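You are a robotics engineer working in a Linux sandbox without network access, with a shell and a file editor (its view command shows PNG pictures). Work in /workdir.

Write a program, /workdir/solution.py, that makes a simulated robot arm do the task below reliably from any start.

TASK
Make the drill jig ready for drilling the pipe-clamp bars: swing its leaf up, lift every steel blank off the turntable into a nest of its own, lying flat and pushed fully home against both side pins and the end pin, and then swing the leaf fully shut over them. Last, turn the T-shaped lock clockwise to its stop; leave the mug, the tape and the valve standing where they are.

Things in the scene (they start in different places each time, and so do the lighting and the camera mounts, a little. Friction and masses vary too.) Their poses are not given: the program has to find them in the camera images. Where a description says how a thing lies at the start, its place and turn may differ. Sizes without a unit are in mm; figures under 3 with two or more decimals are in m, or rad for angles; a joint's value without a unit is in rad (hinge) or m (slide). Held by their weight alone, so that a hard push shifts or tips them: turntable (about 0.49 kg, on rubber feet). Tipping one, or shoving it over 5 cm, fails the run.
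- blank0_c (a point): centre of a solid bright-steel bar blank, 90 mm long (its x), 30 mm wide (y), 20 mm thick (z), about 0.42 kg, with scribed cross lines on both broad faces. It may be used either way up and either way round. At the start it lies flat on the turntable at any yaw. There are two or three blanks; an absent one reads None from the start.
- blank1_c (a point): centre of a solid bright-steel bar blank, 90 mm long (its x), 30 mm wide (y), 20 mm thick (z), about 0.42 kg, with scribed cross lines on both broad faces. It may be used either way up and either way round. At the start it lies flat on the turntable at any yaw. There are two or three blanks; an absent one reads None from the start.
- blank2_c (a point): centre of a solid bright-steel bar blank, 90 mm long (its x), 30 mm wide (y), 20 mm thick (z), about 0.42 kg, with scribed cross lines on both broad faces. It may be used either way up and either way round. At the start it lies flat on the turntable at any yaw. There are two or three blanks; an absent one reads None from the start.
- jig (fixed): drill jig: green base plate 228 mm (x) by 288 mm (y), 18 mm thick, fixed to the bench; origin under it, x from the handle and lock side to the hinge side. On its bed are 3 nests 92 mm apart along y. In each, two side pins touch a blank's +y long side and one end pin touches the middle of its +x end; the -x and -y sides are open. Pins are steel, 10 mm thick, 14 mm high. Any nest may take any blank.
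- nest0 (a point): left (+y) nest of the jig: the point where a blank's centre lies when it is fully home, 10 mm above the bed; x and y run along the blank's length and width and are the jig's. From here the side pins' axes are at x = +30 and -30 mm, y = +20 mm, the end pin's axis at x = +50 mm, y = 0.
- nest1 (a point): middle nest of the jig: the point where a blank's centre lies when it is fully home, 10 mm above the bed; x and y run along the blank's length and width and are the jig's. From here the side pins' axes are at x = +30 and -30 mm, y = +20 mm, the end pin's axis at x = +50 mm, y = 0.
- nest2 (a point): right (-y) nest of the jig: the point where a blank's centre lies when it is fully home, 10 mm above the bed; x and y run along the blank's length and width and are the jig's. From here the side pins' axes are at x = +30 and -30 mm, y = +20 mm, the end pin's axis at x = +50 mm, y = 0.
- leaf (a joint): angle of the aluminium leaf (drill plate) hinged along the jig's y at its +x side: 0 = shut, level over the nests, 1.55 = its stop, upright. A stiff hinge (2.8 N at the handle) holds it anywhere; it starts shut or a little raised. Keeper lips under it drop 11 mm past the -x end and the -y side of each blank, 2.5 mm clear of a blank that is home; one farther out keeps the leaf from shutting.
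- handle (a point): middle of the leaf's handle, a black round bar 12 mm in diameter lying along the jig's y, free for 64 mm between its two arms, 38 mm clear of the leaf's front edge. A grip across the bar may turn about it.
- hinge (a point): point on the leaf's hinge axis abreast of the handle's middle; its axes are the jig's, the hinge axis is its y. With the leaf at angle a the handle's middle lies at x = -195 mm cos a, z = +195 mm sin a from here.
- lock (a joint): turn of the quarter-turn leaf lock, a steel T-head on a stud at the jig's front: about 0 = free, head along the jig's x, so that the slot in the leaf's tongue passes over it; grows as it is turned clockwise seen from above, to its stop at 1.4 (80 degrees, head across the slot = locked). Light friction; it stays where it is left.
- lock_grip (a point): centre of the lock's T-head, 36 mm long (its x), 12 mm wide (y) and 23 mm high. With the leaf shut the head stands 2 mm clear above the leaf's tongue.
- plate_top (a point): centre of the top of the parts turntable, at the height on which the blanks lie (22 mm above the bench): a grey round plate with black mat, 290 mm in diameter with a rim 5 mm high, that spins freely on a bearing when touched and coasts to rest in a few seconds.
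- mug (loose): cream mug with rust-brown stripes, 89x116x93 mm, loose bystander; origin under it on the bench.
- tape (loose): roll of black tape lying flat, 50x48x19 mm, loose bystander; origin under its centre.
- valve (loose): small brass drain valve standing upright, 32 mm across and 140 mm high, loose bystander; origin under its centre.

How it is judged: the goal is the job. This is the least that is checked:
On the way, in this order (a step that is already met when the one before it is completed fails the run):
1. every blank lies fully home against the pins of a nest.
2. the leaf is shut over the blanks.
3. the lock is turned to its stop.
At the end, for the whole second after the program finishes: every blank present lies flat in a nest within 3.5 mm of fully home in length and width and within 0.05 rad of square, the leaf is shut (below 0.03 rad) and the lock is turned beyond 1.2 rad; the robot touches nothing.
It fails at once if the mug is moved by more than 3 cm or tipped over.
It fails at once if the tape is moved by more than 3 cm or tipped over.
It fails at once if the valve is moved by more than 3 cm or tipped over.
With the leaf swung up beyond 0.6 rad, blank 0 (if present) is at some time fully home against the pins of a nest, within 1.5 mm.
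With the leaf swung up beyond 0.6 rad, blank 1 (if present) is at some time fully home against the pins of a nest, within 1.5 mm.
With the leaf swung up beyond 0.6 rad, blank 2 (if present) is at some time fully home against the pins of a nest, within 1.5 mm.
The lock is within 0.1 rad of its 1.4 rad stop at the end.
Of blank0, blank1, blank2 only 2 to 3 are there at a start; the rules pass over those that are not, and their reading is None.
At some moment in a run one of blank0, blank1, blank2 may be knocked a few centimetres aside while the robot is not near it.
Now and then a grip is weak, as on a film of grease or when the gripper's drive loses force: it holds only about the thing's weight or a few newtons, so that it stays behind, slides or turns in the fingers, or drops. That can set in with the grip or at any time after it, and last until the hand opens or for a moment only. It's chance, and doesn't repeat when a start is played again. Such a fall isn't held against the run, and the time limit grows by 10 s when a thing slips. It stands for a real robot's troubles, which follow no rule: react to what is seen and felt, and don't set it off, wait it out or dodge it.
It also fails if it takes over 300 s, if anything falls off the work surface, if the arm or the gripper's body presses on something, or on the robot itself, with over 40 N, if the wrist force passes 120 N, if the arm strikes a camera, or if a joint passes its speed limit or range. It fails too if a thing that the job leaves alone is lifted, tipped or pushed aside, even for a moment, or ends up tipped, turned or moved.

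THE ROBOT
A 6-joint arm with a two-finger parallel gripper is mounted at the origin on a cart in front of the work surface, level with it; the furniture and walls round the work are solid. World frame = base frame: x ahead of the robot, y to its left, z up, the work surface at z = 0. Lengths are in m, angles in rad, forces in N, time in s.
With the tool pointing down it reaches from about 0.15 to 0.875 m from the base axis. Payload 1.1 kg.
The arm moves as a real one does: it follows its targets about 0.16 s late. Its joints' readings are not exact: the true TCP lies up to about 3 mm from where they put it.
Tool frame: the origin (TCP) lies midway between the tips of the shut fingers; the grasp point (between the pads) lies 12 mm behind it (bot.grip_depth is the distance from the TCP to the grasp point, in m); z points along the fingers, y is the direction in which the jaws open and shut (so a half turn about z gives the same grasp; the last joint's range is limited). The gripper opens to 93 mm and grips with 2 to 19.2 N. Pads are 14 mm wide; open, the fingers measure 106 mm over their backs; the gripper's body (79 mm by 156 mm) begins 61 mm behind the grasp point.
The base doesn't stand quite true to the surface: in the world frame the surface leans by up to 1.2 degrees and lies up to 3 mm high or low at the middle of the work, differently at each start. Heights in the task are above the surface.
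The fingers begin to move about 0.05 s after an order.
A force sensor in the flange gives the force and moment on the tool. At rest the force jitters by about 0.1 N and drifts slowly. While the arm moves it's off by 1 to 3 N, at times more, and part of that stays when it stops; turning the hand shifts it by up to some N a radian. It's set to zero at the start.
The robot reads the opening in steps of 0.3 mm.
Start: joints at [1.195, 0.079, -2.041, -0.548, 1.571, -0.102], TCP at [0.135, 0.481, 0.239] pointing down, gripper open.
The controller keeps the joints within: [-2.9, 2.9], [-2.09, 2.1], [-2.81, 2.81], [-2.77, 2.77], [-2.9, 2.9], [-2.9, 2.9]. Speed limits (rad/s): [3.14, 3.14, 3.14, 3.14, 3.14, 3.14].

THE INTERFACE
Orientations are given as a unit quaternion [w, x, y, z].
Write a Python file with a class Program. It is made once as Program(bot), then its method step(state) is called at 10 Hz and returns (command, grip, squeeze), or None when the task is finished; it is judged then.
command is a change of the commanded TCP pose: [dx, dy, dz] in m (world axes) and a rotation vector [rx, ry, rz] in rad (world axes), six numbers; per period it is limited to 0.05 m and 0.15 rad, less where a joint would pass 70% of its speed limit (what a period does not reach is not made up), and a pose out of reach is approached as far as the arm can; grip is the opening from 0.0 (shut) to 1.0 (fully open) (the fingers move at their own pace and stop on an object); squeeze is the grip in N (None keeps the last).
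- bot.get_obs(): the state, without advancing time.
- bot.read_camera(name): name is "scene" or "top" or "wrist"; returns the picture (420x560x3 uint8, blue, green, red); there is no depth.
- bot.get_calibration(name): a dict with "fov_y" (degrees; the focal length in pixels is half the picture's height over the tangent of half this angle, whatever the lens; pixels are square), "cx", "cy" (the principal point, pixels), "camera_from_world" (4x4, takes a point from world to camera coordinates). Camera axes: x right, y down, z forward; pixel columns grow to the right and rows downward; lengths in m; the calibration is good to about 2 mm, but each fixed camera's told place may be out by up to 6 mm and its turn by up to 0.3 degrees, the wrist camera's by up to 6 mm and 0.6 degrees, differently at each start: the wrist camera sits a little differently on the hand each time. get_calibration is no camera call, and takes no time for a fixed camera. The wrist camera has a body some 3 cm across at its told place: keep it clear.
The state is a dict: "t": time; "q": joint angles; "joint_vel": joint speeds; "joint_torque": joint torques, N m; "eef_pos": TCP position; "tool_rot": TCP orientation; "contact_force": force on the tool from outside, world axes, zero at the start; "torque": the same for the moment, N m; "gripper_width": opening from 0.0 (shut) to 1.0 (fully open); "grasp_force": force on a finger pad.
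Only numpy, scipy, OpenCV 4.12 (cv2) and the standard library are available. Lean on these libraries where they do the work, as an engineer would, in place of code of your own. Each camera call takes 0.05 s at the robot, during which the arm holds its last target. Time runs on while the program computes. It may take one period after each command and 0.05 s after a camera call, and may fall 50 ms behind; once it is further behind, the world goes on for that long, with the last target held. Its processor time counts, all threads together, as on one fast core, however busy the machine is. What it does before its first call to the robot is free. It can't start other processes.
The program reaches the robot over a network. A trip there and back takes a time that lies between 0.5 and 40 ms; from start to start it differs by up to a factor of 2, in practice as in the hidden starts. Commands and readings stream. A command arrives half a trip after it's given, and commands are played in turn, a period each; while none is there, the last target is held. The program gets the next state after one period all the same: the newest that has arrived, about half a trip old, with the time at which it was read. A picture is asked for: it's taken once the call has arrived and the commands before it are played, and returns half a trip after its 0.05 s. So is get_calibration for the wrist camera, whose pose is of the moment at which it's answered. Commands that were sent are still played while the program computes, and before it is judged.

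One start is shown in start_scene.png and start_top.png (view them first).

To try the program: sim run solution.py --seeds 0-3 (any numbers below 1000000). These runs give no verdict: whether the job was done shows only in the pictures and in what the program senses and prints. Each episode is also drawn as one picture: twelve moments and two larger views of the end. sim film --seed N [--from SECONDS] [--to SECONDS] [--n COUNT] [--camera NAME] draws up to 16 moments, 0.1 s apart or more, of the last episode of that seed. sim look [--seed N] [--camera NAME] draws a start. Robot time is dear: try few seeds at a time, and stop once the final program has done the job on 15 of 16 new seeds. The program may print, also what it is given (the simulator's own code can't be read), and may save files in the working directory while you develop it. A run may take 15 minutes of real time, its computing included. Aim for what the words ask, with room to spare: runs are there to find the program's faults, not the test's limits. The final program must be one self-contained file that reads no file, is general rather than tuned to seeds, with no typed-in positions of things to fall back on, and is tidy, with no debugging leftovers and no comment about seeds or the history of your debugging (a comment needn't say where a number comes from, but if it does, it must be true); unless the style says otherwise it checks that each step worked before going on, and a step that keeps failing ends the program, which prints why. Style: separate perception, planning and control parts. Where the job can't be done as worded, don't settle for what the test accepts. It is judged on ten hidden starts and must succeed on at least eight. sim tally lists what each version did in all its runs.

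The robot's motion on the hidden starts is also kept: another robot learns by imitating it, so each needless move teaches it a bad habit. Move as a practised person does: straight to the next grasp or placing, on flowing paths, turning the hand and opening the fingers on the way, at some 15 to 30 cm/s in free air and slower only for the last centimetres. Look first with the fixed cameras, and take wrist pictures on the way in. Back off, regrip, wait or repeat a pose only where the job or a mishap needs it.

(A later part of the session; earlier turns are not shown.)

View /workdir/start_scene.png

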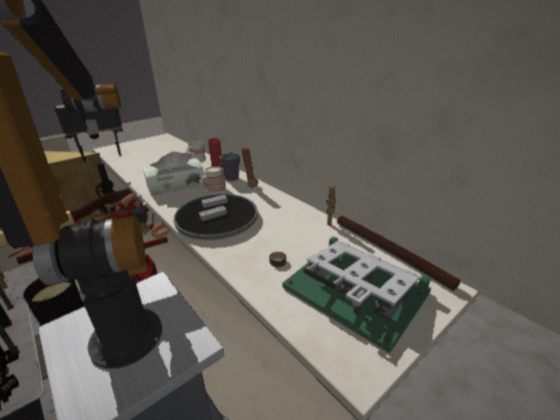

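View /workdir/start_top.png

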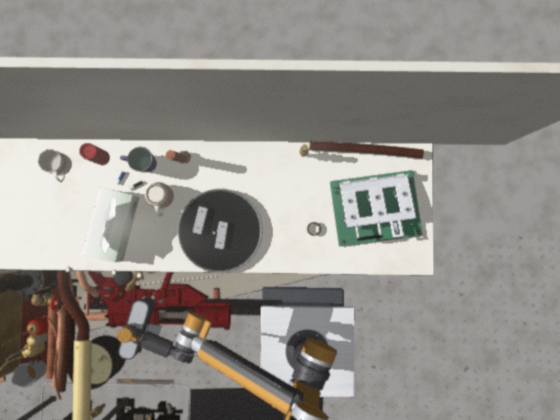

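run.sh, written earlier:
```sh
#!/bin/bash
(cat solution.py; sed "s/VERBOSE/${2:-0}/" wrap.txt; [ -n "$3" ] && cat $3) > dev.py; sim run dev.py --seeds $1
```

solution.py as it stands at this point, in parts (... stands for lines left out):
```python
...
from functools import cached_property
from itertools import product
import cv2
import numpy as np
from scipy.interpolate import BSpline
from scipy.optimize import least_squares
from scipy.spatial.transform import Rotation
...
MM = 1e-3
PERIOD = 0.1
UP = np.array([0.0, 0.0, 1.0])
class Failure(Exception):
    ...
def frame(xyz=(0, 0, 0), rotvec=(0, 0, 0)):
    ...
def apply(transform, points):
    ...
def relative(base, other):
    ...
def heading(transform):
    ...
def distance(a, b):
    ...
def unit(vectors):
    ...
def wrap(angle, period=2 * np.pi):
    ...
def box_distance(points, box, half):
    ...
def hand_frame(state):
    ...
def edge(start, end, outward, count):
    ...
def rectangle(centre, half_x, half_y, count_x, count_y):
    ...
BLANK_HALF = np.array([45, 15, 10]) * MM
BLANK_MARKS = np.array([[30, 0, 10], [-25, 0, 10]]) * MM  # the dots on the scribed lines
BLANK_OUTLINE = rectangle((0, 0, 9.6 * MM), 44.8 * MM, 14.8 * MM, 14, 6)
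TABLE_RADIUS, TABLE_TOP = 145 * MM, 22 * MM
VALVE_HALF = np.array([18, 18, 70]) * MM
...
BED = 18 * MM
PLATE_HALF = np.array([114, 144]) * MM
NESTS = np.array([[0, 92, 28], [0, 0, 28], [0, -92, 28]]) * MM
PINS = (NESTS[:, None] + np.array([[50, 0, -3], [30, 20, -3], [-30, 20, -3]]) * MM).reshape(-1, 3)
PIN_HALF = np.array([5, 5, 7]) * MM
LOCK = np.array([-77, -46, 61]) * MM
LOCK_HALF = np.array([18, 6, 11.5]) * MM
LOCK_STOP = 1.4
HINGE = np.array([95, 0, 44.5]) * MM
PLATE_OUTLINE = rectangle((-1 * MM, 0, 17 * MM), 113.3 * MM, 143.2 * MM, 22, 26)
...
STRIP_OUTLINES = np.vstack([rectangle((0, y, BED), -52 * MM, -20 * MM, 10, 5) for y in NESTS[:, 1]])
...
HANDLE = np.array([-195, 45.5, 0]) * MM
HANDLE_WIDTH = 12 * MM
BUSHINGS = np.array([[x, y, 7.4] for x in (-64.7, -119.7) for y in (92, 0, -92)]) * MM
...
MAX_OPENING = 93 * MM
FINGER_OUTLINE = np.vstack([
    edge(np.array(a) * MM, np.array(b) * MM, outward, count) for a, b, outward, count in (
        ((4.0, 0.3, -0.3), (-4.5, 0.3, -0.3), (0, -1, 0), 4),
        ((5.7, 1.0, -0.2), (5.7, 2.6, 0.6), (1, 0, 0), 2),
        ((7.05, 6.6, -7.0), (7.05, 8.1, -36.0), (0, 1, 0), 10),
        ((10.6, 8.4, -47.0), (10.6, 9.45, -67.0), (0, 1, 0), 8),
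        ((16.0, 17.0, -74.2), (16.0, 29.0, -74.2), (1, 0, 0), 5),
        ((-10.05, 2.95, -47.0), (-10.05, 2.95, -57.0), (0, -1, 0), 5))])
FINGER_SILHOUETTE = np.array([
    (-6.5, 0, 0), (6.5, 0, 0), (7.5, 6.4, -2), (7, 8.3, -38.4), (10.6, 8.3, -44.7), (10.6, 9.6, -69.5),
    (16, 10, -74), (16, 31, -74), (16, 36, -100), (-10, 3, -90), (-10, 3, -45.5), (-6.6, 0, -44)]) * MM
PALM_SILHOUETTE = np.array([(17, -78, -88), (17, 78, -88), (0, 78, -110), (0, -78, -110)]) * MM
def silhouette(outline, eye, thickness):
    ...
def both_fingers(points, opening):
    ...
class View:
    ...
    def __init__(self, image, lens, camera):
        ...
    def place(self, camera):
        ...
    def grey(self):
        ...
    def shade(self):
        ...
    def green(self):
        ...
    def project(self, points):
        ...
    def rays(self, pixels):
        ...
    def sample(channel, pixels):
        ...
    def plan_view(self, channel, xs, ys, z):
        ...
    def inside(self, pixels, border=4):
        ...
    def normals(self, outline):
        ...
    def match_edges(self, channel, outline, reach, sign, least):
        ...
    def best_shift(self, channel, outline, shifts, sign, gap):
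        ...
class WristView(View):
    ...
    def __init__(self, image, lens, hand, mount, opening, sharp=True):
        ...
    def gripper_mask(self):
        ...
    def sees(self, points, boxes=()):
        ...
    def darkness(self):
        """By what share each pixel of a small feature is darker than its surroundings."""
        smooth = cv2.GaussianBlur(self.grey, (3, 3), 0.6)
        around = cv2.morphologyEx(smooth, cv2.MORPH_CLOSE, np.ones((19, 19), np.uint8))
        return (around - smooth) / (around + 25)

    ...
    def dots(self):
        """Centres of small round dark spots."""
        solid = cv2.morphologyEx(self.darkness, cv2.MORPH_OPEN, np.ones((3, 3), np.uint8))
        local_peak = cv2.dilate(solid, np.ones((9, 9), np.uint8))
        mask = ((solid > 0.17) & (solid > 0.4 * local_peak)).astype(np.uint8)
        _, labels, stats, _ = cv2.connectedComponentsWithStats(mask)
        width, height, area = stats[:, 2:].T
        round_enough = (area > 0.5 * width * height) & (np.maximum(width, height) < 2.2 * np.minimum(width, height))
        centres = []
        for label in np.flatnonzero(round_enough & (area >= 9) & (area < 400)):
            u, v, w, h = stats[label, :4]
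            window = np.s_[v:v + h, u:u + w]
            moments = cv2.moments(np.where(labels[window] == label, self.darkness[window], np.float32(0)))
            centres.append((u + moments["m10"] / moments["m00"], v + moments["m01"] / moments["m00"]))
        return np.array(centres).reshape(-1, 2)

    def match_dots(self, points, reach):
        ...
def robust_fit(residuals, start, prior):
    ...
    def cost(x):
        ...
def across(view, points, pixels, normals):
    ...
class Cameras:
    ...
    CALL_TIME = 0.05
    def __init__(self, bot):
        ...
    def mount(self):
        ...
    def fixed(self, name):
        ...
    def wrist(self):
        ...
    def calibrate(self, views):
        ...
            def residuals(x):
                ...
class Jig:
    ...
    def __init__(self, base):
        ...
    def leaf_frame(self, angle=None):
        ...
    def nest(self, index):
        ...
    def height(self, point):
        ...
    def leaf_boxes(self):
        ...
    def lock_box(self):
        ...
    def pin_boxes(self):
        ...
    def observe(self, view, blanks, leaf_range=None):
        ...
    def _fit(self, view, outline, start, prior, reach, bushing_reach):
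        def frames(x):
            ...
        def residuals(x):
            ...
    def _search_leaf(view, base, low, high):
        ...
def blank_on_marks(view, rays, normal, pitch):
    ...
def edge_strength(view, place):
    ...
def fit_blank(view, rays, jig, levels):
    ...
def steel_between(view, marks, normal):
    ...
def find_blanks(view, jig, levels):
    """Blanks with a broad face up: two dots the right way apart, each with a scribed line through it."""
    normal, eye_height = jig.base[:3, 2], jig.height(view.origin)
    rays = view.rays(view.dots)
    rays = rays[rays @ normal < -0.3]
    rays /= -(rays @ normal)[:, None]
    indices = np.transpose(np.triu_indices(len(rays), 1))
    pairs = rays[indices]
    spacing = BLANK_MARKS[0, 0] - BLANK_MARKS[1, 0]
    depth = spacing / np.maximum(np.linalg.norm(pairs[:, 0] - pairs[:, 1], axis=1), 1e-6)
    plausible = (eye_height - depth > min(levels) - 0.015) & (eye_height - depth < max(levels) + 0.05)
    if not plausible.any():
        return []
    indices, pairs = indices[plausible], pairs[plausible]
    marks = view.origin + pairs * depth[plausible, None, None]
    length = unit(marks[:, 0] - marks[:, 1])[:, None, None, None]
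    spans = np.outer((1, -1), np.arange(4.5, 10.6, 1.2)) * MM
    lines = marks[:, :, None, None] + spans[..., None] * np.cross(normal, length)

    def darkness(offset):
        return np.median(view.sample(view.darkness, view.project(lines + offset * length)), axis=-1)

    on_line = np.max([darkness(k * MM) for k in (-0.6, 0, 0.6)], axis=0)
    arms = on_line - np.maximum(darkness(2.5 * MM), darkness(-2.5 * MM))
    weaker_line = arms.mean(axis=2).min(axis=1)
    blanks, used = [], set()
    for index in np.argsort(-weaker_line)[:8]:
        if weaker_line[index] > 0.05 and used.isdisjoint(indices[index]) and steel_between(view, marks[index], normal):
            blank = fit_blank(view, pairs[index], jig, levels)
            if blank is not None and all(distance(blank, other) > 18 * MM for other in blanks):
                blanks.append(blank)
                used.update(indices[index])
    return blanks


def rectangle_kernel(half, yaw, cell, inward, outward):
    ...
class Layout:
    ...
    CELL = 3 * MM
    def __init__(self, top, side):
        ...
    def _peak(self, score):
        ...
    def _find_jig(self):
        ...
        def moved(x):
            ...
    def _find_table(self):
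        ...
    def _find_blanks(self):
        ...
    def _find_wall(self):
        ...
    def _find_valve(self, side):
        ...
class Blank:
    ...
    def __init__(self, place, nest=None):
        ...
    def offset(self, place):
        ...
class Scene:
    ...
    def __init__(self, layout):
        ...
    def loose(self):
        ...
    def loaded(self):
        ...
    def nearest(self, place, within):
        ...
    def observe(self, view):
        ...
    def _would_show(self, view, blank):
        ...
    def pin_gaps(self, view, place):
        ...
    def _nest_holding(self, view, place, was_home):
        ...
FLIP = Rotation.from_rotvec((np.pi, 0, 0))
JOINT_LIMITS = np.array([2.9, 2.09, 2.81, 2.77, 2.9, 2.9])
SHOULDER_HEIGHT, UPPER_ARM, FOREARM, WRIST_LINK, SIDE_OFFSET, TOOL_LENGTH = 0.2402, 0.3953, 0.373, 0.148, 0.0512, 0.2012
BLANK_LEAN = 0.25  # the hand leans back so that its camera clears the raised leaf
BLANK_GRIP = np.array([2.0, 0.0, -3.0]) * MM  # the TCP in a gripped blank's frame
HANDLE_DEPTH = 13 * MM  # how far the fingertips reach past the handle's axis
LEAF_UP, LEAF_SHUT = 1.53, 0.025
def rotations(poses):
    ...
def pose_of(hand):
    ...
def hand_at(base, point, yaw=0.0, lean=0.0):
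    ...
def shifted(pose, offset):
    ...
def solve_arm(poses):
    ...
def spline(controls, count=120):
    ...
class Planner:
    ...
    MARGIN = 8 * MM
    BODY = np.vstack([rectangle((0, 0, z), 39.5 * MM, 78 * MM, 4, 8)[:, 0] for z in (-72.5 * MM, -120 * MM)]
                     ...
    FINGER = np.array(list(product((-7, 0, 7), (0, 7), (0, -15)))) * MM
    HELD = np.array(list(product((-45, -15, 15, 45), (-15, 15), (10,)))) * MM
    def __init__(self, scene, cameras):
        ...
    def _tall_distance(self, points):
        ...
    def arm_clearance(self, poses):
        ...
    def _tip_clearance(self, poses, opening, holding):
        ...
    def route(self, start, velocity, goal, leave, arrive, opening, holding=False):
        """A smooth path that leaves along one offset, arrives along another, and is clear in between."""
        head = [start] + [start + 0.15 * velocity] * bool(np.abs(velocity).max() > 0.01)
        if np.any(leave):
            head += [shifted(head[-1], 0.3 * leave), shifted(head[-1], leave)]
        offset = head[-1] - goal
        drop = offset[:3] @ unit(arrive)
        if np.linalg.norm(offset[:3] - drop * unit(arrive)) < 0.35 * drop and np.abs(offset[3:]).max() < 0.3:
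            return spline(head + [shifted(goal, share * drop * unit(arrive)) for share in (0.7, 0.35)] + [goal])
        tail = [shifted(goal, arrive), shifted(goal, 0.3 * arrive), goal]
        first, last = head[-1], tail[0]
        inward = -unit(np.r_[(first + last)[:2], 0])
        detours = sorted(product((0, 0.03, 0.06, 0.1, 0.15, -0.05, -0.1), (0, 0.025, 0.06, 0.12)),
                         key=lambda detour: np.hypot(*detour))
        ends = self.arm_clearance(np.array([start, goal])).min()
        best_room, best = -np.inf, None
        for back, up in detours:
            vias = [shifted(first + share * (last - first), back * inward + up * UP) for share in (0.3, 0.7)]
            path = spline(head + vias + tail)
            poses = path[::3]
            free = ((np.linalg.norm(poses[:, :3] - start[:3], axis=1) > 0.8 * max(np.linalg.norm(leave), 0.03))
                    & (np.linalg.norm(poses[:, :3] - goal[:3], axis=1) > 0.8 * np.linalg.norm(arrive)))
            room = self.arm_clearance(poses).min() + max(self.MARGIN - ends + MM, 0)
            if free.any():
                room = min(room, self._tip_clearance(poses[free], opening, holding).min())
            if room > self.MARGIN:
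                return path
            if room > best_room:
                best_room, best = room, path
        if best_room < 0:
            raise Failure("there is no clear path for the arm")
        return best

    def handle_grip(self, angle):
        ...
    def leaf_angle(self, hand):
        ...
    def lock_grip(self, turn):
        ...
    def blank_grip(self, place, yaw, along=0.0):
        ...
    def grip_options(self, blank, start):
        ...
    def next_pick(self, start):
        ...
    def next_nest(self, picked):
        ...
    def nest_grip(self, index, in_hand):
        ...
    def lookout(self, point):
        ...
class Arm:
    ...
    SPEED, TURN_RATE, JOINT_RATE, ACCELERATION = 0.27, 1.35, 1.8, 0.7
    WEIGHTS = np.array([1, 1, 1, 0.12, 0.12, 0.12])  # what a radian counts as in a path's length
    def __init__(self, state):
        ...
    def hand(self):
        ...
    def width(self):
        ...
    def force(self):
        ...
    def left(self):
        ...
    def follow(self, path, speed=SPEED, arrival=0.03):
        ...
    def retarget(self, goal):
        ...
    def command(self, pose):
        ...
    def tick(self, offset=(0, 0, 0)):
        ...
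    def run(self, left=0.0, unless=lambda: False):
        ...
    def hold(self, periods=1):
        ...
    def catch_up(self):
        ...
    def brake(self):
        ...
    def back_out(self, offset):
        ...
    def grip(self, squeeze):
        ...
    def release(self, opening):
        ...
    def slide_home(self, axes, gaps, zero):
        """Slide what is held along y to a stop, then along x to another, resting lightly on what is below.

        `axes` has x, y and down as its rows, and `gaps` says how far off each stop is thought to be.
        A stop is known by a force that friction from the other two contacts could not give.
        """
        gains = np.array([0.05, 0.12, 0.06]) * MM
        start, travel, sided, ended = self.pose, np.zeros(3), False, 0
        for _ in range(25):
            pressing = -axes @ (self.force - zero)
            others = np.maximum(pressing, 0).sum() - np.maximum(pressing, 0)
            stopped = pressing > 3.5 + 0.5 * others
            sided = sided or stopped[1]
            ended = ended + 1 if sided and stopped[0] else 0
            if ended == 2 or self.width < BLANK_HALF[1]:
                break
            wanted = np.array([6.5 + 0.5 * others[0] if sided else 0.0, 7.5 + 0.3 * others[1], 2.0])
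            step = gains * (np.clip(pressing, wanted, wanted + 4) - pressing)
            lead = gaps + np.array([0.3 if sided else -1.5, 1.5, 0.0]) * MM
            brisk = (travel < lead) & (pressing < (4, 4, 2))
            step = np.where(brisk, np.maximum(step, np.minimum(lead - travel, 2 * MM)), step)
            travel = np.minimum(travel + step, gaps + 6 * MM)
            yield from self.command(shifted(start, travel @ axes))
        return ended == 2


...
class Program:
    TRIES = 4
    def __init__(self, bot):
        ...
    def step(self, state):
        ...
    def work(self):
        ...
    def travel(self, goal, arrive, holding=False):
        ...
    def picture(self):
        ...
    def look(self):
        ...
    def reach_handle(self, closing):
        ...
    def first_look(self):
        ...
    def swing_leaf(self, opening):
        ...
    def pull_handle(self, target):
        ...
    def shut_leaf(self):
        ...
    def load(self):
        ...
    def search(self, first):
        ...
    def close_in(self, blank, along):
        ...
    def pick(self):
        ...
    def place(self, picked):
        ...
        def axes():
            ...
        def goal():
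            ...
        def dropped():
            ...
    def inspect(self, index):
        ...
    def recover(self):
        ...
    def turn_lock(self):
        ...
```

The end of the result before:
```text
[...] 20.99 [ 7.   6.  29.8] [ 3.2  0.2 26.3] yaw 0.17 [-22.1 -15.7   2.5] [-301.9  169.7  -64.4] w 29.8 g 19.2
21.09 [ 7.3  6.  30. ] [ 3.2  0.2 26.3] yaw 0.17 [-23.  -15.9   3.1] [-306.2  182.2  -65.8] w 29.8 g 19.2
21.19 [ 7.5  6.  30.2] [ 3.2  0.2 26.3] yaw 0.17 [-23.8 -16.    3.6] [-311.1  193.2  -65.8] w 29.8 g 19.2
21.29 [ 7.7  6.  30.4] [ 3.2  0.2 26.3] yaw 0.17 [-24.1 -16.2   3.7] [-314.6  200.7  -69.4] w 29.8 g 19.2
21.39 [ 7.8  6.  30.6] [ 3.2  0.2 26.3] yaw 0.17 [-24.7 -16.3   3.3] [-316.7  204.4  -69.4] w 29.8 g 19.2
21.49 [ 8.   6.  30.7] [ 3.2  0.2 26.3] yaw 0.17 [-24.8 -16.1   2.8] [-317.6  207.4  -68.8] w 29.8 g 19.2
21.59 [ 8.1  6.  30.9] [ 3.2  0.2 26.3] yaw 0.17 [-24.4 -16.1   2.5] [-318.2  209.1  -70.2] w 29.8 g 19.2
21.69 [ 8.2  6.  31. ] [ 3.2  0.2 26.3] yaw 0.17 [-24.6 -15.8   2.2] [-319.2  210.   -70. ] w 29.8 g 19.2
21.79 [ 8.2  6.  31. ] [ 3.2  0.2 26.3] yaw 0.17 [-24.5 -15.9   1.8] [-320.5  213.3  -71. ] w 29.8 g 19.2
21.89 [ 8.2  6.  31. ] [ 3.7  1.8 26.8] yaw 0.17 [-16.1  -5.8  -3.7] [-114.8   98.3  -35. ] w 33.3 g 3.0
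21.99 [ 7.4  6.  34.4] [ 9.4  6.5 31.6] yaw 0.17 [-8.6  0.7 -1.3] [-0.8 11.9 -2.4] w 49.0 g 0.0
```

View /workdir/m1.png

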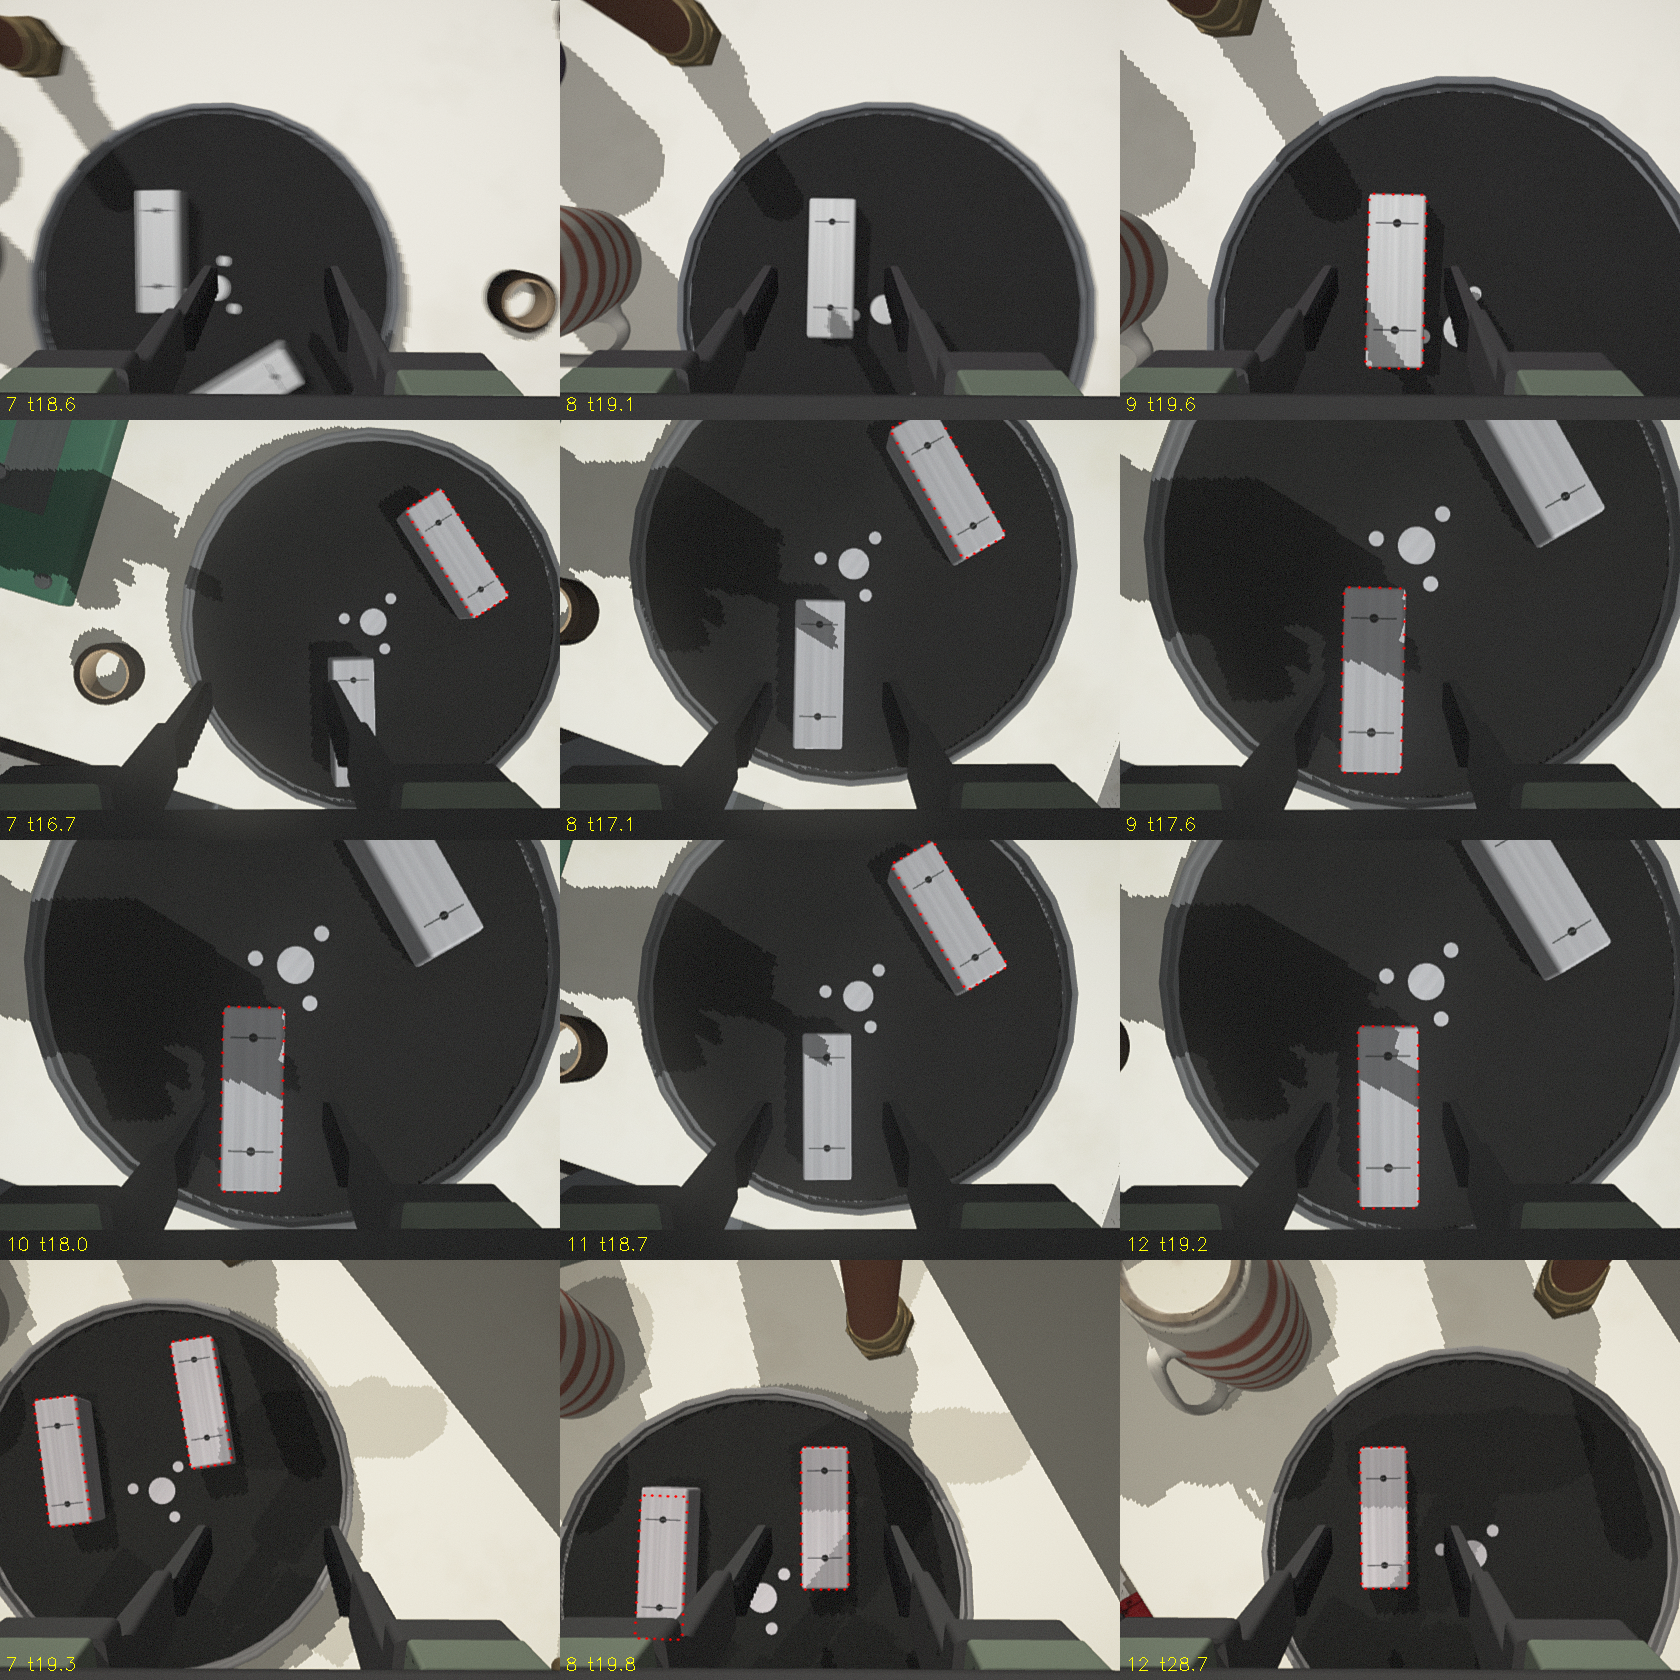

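```bash
cd /workdir; python3 - <<'E'
exec(open('ed.py').read())
rep('"""By what share each pixel of a small feature is darker than its surroundings."""','"""Log ratio by which each pixel of a small feature is darker than its surroundings."""')
rep("return (around - smooth) / (around + 25)","return cv2.log((around + 15) / (smooth + 15))")
rep("(solid > 0.17) & (solid > 0.4 * local_peak)","(solid > 0.22) & (solid > 0.68 * local_peak)")
rep("local_peak = cv2.dilate(solid, np.ones((9, 9), np.uint8))","local_peak = cv2.dilate(solid, np.ones((13, 13), np.uint8))")
between("            u, v, w, h = stats[label, :4]","        return np.array(centres)","""            u, v, w, h = stats[label, :4]
            u, v = max(u - 1, 0), max(v - 1, 0)
            window = np.s_[v:v + h + 2, u:u + w + 2]
            spot = cv2.dilate((labels[window] == label).astype(np.uint8), None)
            moments = cv2.moments(spot * np.maximum(self.darkness[window] - 0.5 * solid[window].max(), 1e-6))
            centres.append((u + moments["m10"] / moments["m00"], v + moments["m01"] / moments["m00"]))
""")
rep("weaker_line[index] > 0.05","weaker_line[index] > 0.06")
rep("< 0.35 * drop and np.abs(offset[3:]).max() < 0.3:","< 0.7 * drop < 0.06 and np.abs(offset[3:]).max() < 0.3:")
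rep("for _ in range(25):\n            pressing","for _ in range(18):\n            pressing")
rep("stopped = pressing > 3.5 + 0.5 * others","stopped = pressing > 2.7 + 0.28 * others")
rep("np.array([6.5 + 0.5 * others[0] if sided else 0.0, 7.5 + 0.3 * others[1], 2.0])","np.array([11.0 if sided else 0.0, 7.0, 2.0])")
rep("gaps + 6 * MM)","gaps + (4 * MM, 6 * MM, 4 * MM))")
save()
E
cat > rp2.py <<'E'
import pickle,sys,glob,time,numpy as np,solution as S
np.set_printoptions(precision=1,suppress=True,linewidth=170)
tot=0;ts=[]
for f in sorted(glob.glob('data/r*.pkl')):
    L=pickle.load(open(f,'rb'))
    for i,p in enumerate(L['pics']):
        if 'blanks' not in p:continue
        j=S.Jig(p.get('jig',L['scene_'][3]));j.leaf=1.52
        v=S.WristView(p['im'],p['lens'],p['hand'],p['mount'],p['opening']);t=time.time();bl=S.find_blanks(v,j,[.01,.028,.032]);ts.append(time.time()-t);tot+=len(bl)
        d=lambda a,B:min([S.distance(a,b) for b in B],default=1)
        new=[S.relative(j.base,a)[:3,3]*1e3 for a in bl if d(a,p['blanks'])>.004];lost=[S.relative(j.base,a)[:3,3]*1e3 for a in p['blanks'] if d(a,bl)>.004]
        if new or lost:print(f,i,'new',*new,'lost',*lost)
print(tot,max(ts))
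E
python3 rp2.py
cat > inj.txt <<'E'
_rng=np.random.default_rng(int(time.time()*1000));_I=dict(n=0,at=None,k=0)
_P2=Program
class Program(_P2):
    def step(s,st):
        r=super().step(st)
        if r is None:return r
        a=s.arm;hold=a.opening==0 and abs(a.width-.03)<.002 and a.squeeze>19
        if hold and _I['at'] is None and a.left>.25 and _I['n']<3:_I['at']=_rng.uniform(.03,a.left-.12)
        if hold and _I['at'] is not None and a.left<_I['at']:
            _I.update(n=_I['n']+1,at=None,k=2);_say('INJECT drop at',relative(s.scene.jig.base,a.hand)[:3,3]*1e3)
        if _I['k']:_I['k']-=1;return r[0],.37,r[2]
        return r
E
./run.sh 100-103 0 inj.txt
```

```text
data/r3060350.pkl 8 new [-21.6 432.2  35.2] lost
data/r3060350.pkl 9 new lost [-137.4  352.7   31.5]
data/r3245375.pkl 10 new lost [15.8 90.4 64.3]
data/r3245375.pkl 14 new [ 0.  92.4 28.8] lost
data/r3245375.pkl 19 new lost [14.9 -2.  69.8]
data/r3245375.pkl 20 new lost [16.4  0.9 78.6]
data/r3283068.pkl 3 new [   8.7 -440.6   33.7] [ -95.5 -215.3   28.5] lost [   9.4 -447.2   25.9]
data/r3283068.pkl 10 new lost [-54.  -95.8  33.5]
data/r3283068.pkl 13 new lost [-48.9   0.9  34.3]
data/r3283068.pkl 18 new lost [  6.8 -91.8  29.6]
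data/r3283068.pkl 22 new lost [-31.  -94.3  69.3]
data/r3283068.pkl 28 new lost [-37.6 -93.3  24.4]
data/r3283068.pkl 34 new lost [-50.6  -2.9  23.3]
data/r3283068.pkl 37 new lost [-40.1 -96.2  47.3]
data/r3286361.pkl 19 new [ -0.1 -92.8  26.7] lost
data/r3286361.pkl 26 new [ -0.  -92.4  27.8] lost
data/r3286361.pkl 28 new lost [16.2 72.2 68.1]
data/r3286361.pkl 29 new [-0.1  0.1 29.2] [  0.2 -96.1  29.2] lost
data/r3479123.pkl 3 new [ -45.3 -300.4   51.5] lost
data/r3479123.pkl 11 new [-126.2 -381.8   36.8] lost
data/r3488208.pkl 8 new [-92.6 497.3  28.7] lost
data/r3488208.pkl 16 new lost [-0.1 -0.2 29.4]
213 0.04952836036682129
seed 100: ran (40.85 s, 0.44 s of it while the program computed)
  peaks (forces smoothed over 0.04 s; joint_speed as a share of its limit): {'wrist_N': 34.45, 'joint_speed': 0.48}
  printed:
      8.8  pic 3 known 2 / 2
      9.3  pic 4 (-223 364 30.9 y-1.72) (-116 415 30.2 y2.09) known 2 / 2
     11.4 INJECT drop at [-139.45  260.38   98.65]
    The blank slipped from the fingers.
     12.6  pic 5 known 1 / 2
     13.6  pic 6 known 1 / 2
     14.8  pic 7 (-115 208 10.5 y-2.75) known 2 / 2
     14.8 search 2.2s None
     15.3  pic 8 (-116 209 9.4 y-2.75) known 2 / 2
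     15.7  pic 9 (-115 207 7.3 y-2.75) known 2 / 2
     17.6 INJECT drop at [-40.72 129.52  91.6 ]
    The blank slipped from the fingers.
     18.9  pic 11 known 1 / 2
     20.2  pic 12 (8 49 28.6 y2.95) known 2 / 2
     20.2 search 1.4s None
     20.7  pic 13 (8 49 28.9 y2.94) known 2 / 2
     21.2  pic 14 (8 49 29.4 y2.95) known 2 / 2
     25.3  pic 16 known 2 / 2
     25.4  pic 17 n0[0.1  0.03 0.05] known 2 / 2
     26.8  pic 18 known 2 / 2
     27.2  pic 19 (-111 414 24.2 y2.08) known 2 / 2
     29.5 INJECT drop at [-56.23 202.31  96.09]
    The blank slipped from the fingers.
     30.6  pic 20 known 1 / 2
     31.7  pic 21 n0[ 0.01 -0.17 -0.21] known 1 / 2
     33.2  pic 22 n0[ 2.41 -0.39 -0.23] known 1 / 2
     34.8  pic 23 known 1 / 2
     37.2  pic 24 known 1 / 2
     39.5  pic 25 n0[-0.27 -0.13 -0.19] known 1 / 2
    Stopped: a blank is missing, or does not lie on a broad face.
    r3674878 cpu [0.03 0.04 0.05 0.62] mount [-0.63 -4.9   0.19 -2.34 -0.38 -5.35] leaf 1.526
seed 101: ran (39.38 s, 0.42 s of it while the program computed)
  peaks (forces smoothed over 0.04 s; joint_speed as a share of its limit): {'wrist_N': 24.51, 'joint_speed': 0.29}
  printed:
      8.4  pic 3 (-78 -312 34.2 y-0.65) known 2 / 2
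      8.9  pic 4 (-77 -312 35.5 y-0.65) (-120 -431 36.1 y0.28) known 2 / 2
     10.8 INJECT drop at [ -89.51 -350.87  101.54]
    The blank slipped from the fingers.
     11.9  pic 5 known 1 / 2
     13.0  pic 6 (-62 -258 32.4 y-0.15) known 2 / 2
     13.0 search 1.1s None
     13.5  pic 7 (-79 -312 33.5 y-0.68) known 2 / 2
     14.0  pic 8 (-62 -258 33.1 y-0.14) known 2 / 2
     15.6 INJECT drop at [ -48.98 -230.78   97.04]
    The blank slipped from the fingers.
     16.8  pic 9 known 1 / 2
     18.0  pic 10 (-44 -165 60.1 y-0.15) known 2 / 2
     18.0 search 1.2s None
     18.5  pic 11 known 2 / 2
     19.0  pic 12 (-87 -311 33.3 y-0.61) (-60 -176 10.8 y-0.14) known 2 / 2
     19.4  pic 13 (-60 -176 11.2 y-0.14) (-87 -311 33.6 y-0.61) known 2 / 2
     20.0  pic 14 (-60 -176 10.8 y-0.14) known 2 / 2
     24.6  pic 16 n2[-0.18 -0.04 -0.06] known 2 / 2
     25.5  pic 17 n2[-2.3  -0.63 -0.64] (-84 -311 34.4 y-0.61) known 2 / 2
     26.0  pic 18 (-84 -311 34.5 y-0.61) known 2 / 2
     28.1 INJECT drop at [ -39.84 -153.76  101.67]
    The blank slipped from the fingers.
     29.2  pic 19 n2[-0.07  0.79  0.15] known 1 / 2
     30.4  pic 20 n2[-0.16  0.93  0.59] known 1 / 2
     32.0  pic 21 n2[-0.03  0.8   0.15] known 1 / 2
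     33.5  pic 22 n2[-0.32  0.95  1.13] known 1 / 2
     35.8  pic 23 known 1 / 2
     38.1  pic 24 (-39 -110 28.3 y-0.01) known 2 / 2
     38.1 search 8.8s None
    Stopped: no blank can be gripped without a collision.
    r3654523 cpu [0.04 0.04 0.05 0.57] mount [-1.21 -3.4   1.28  3.77 -0.8   4.83] leaf 1.516
seed 102: ran (111.25 s, 0.42 s of it while the program computed)
  peaks (forces smoothed over 0.04 s; joint_speed as a share of its limit): {'wrist_N': 23.25, 'joint_speed': 0.42}
  printed:
      9.9  pic 3 (-7 592 30.9 y3.12) (-46 500 30.6 y-1.62) (82 516 30.0 y-1.41) known 3 / 3
     10.4  pic 4 (-9 593 29.0 y3.12) (81 517 28.4 y-1.41) (-47 501 29.2 y-1.62) known 3 / 3
     13.4 INJECT drop at [-16.33 104.94 100.86]
    The blank slipped from the fingers.
     14.5  pic 5 (-27 42 27.8 y0.26) known 3 / 3
     15.2  pic 6 known 3 / 3
     15.7  pic 7 (-22 43 28.2 y-2.89) known 3 / 3
     17.7 INJECT drop at [  7.   -75.84  98.49]
     18.3 slide_home 0.0s False
     19.3  pic 9 known 3 / 3
     19.5  pic 10 known 2 / 3
     20.6  pic 11 (-0 -142 27.9 y3.03) known 3 / 3
     20.6 search 1.2s None
     21.2  pic 12 (-0 -142 28.6 y3.03) known 3 / 3
     21.7  pic 13 (-0 -142 27.3 y3.03) known 3 / 3
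     26.1 slide_home 1.8s False
     27.0  pic 15 nNone[-8.43 -0.01  0.18] known 3 / 3
     27.2  pic 16 nNone[-8.71 -0.11  0.26] known 3 / 3
     27.9  pic 17 nNone[-8.22 -0.41  0.14] known 3 / 3
     32.0 slide_home 1.8s False
     32.9  pic 19 (10 -93 28.4 y-3.13) known 3 / 3
     33.0  pic 20 nNone[-5.13  0.27  1.15] known 3 / 3
     33.8  pic 21 known 3 / 3
     34.2  pic 22 nNone[-4.8  -0.03  1.17] known 3 / 3
     34.4  pic 23 known 3 / 3
     34.9  pic 24 known 2 / 3
     36.4  pic 25 (10 -93 30.9 y-3.13) known 3 / 3
     36.4 search 1.5s None
     36.9  pic 26 (10 -93 28.5 y-3.13) known 3 / 3
     37.4  pic 27 nNone[-9.4   0.24  1.08] known 3 / 3
     41.5 slide_home 1.8s False
     42.4  pic 29 known 3 / 3
     42.6  pic 30 (10 -93 28.7 y-3.13) known 3 / 3
     42.8  pic 31 (11 -93 30.0 y-3.13) known 3 / 3
     43.5  pic 32 nNone[-4.77  0.13  1.23] known 3 / 3
     47.7 slide_home 1.8s False
     48.5  pic 34 nNone[-5.   -0.1   0.33] known 3 / 3
     48.8  pic 35 nNone[-5.17 -0.11  0.38] known 3 / 3
     49.5  pic 36 nNone[-4.47 -0.14  0.32] known 3 / 3
     53.6 slide_home 1.8s False
     54.5  pic 38 nNone[-4.78  0.27  0.92] known 3 / 3
     54.6  pic 39 nNone[-4.85  0.31  0.9 ] known 3 / 3
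     55.4  pic 40 nNone[-4.44 -0.02  0.91] known 3 / 3
     59.5 slide_home 1.8s False
     60.4  pic 42 known 3 / 3
     60.5  pic 43 nNone[-9.05 -0.24  0.04] known 3 / 3
     60.8  pic 44 nNone[-9.64 -0.14  0.05] known 3 / 3
     61.4  pic 45 nNone[-8.95 -0.46  0.12] known 3 / 3
     65.6 slide_home 1.8s False
     66.5  pic 47 (10 -93 28.4 y-3.13) known 3 / 3
     66.6  pic 48 (11 -93 29.1 y-3.13) known 3 / 3
     67.4  pic 49 (10 -93 26.3 y-3.12) known 3 / 3
     71.6 slide_home 1.8s False
     72.4  pic 51 nNone[-5.02  0.25  1.16] known 3 / 3
     72.6  pic 52 nNone[-5.25  0.25  1.02] known 3 / 3
     73.4  pic 53 nNone[-4.72 -0.03  1.02] known 3 / 3
     77.4 slide_home 1.8s False
     78.3  pic 55 nNone[-5.25  0.14  0.96] known 3 / 3
     78.5  pic 56 (10 -93 29.1 y-3.13) known 3 / 3
     79.2  pic 57 nNone[-9.75 -0.27  0.82] known 3 / 3
     83.3 slide_home 1.8s False
     84.2  pic 59 nNone[-4.95 -0.19  0.3 ] known 3 / 3
     84.3  pic 60 nNone[-5.19 -0.14  0.38] known 3 / 3
     85.1  pic 61 known 3 / 3
     85.5  pic 62 nNone[-4.71 -0.45  0.26] known 3 / 3
     85.7  pic 63 n2[ 0.15 -0.42  0.18] known 3 / 3
     88.9  pic 64 (65 482 27.2 y-1.83) (49 606 27.6 y2.72) known 3 / 3
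     89.5  pic 65 (65 482 26.7 y-1.83) (49 606 26.7 y2.73) known 3 / 3
     90.0  pic 66 (64 482 26.6 y-1.83) (48 607 26.3 y2.73) known 3 / 3
     92.8 INJECT drop at [ 15.87 257.59  99.78]
    The blank slipped from the fingers.
     94.0  pic 67 (-15 210 10.4 y-0.36) known 3 / 3
     94.7  pic 68 known 3 / 3
     95.1  pic 69 (-10 208 10.7 y2.78) known 3 / 3
    The blank slipped from the fingers.
     97.2  pic 70 (-13 210 10.7 y2.77) known 3 / 3
     97.6  pic 71 (-13 210 10.9 y2.77) known 3 / 3
    102.0  pic 73 n0[-0.08  0.04  0.07] known 3 / 3
    103.5  pic 74 (73 483 31.4 y-1.83) known 3 / 3
    104.0  pic 75 (72 483 29.8 y-1.83) known 3 / 3
    109.9  pic 77 nNone[-4.82  6.78  1.68] nNone[ 5.09 -0.06 -0.17] n1[0.1  0.06 0.02] known 3 / 3
    Stopped: the blanks cannot all be seated.
    r3762678 cpu [0.05 0.05 0.07 0.57] mount [ 0.44  3.12 -5.12  2.68 -3.83  1.12] leaf 1.528
seed 103: ran (30.92 s, 0.41 s of it while the program computed)
  peaks (forces smoothed over 0.04 s; joint_speed as a share of its limit): {'wrist_N': 22.92, 'joint_speed': 0.53}
  printed:
      8.1  pic 3 known 3 / 3
      8.6  pic 4 (-96 -369 35.3 y-2.15) (-109 -258 34.4 y-0.03) known 3 / 3
     10.7 INJECT drop at [ -67.46 -125.57  100.68]
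    The blank slipped from the fingers.
     11.8  pic 5 (-61 -59 61.9 y-0.27) known 3 / 3
     12.5  pic 6 known 3 / 3
     13.0  pic 7 (-63 -71 26.2 y-0.08) known 3 / 3
     13.4  pic 8 (-63 -71 27.9 y-0.08) known 3 / 3
     14.8  pic 9 (-94 -369 36.1 y-2.14) known 3 / 3
     15.3  pic 10 (-93 -370 36.6 y-2.14) (-210 -344 36.5 y0.70) known 3 / 3
     18.0 INJECT drop at [-79.1  -73.46 102.66]
    The blank slipped from the fingers.
     19.1  pic 11 known 2 / 3
     20.2  pic 12 (-69 6 28.5 y-0.16) known 3 / 3
     20.2 search 1.1s None
     20.8  pic 13 (-76 4 8.8 y-0.08) (-65 -78 24.1 y-0.18) known 3 / 3
     21.0  pic 14 (-69 6 28.7 y-0.16) (-64 -75 27.6 y-0.16) known 3 / 3
     21.5  pic 15 (-69 6 28.1 y-0.16) (-62 -73 31.9 y-0.13) known 3 / 3
     26.1  pic 17 n0[-0.12  0.    0.17] known 3 / 3
     26.9  pic 18 n0[ 0.   -0.14 -0.29] known 3 / 3
     27.4  pic 19 n0[-0.07  0.09  0.04] (-65 -71 24.5 y-0.07) known 3 / 3
    A finger landed on something.
     29.6  pic 20 (-56 -108 30.0 y-0.16) known 3 / 3
    Stopped: no blank can be gripped without a collision.
    r3644688 cpu [0.04 0.04 0.06 0.57] mount [-3.78 -2.87 -0.9   1.86 -0.4  -3.34] leaf 1.520
seed 100 drawn, picture: /workdir/pics/film_28_100.png
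seed 101 drawn, picture: /workdir/pics/film_28_101.png
seed 102 drawn, picture: /workdir/pics/film_28_102.png
seed 103 drawn, picture: /workdir/pics/film_28_103.png
4 run
```

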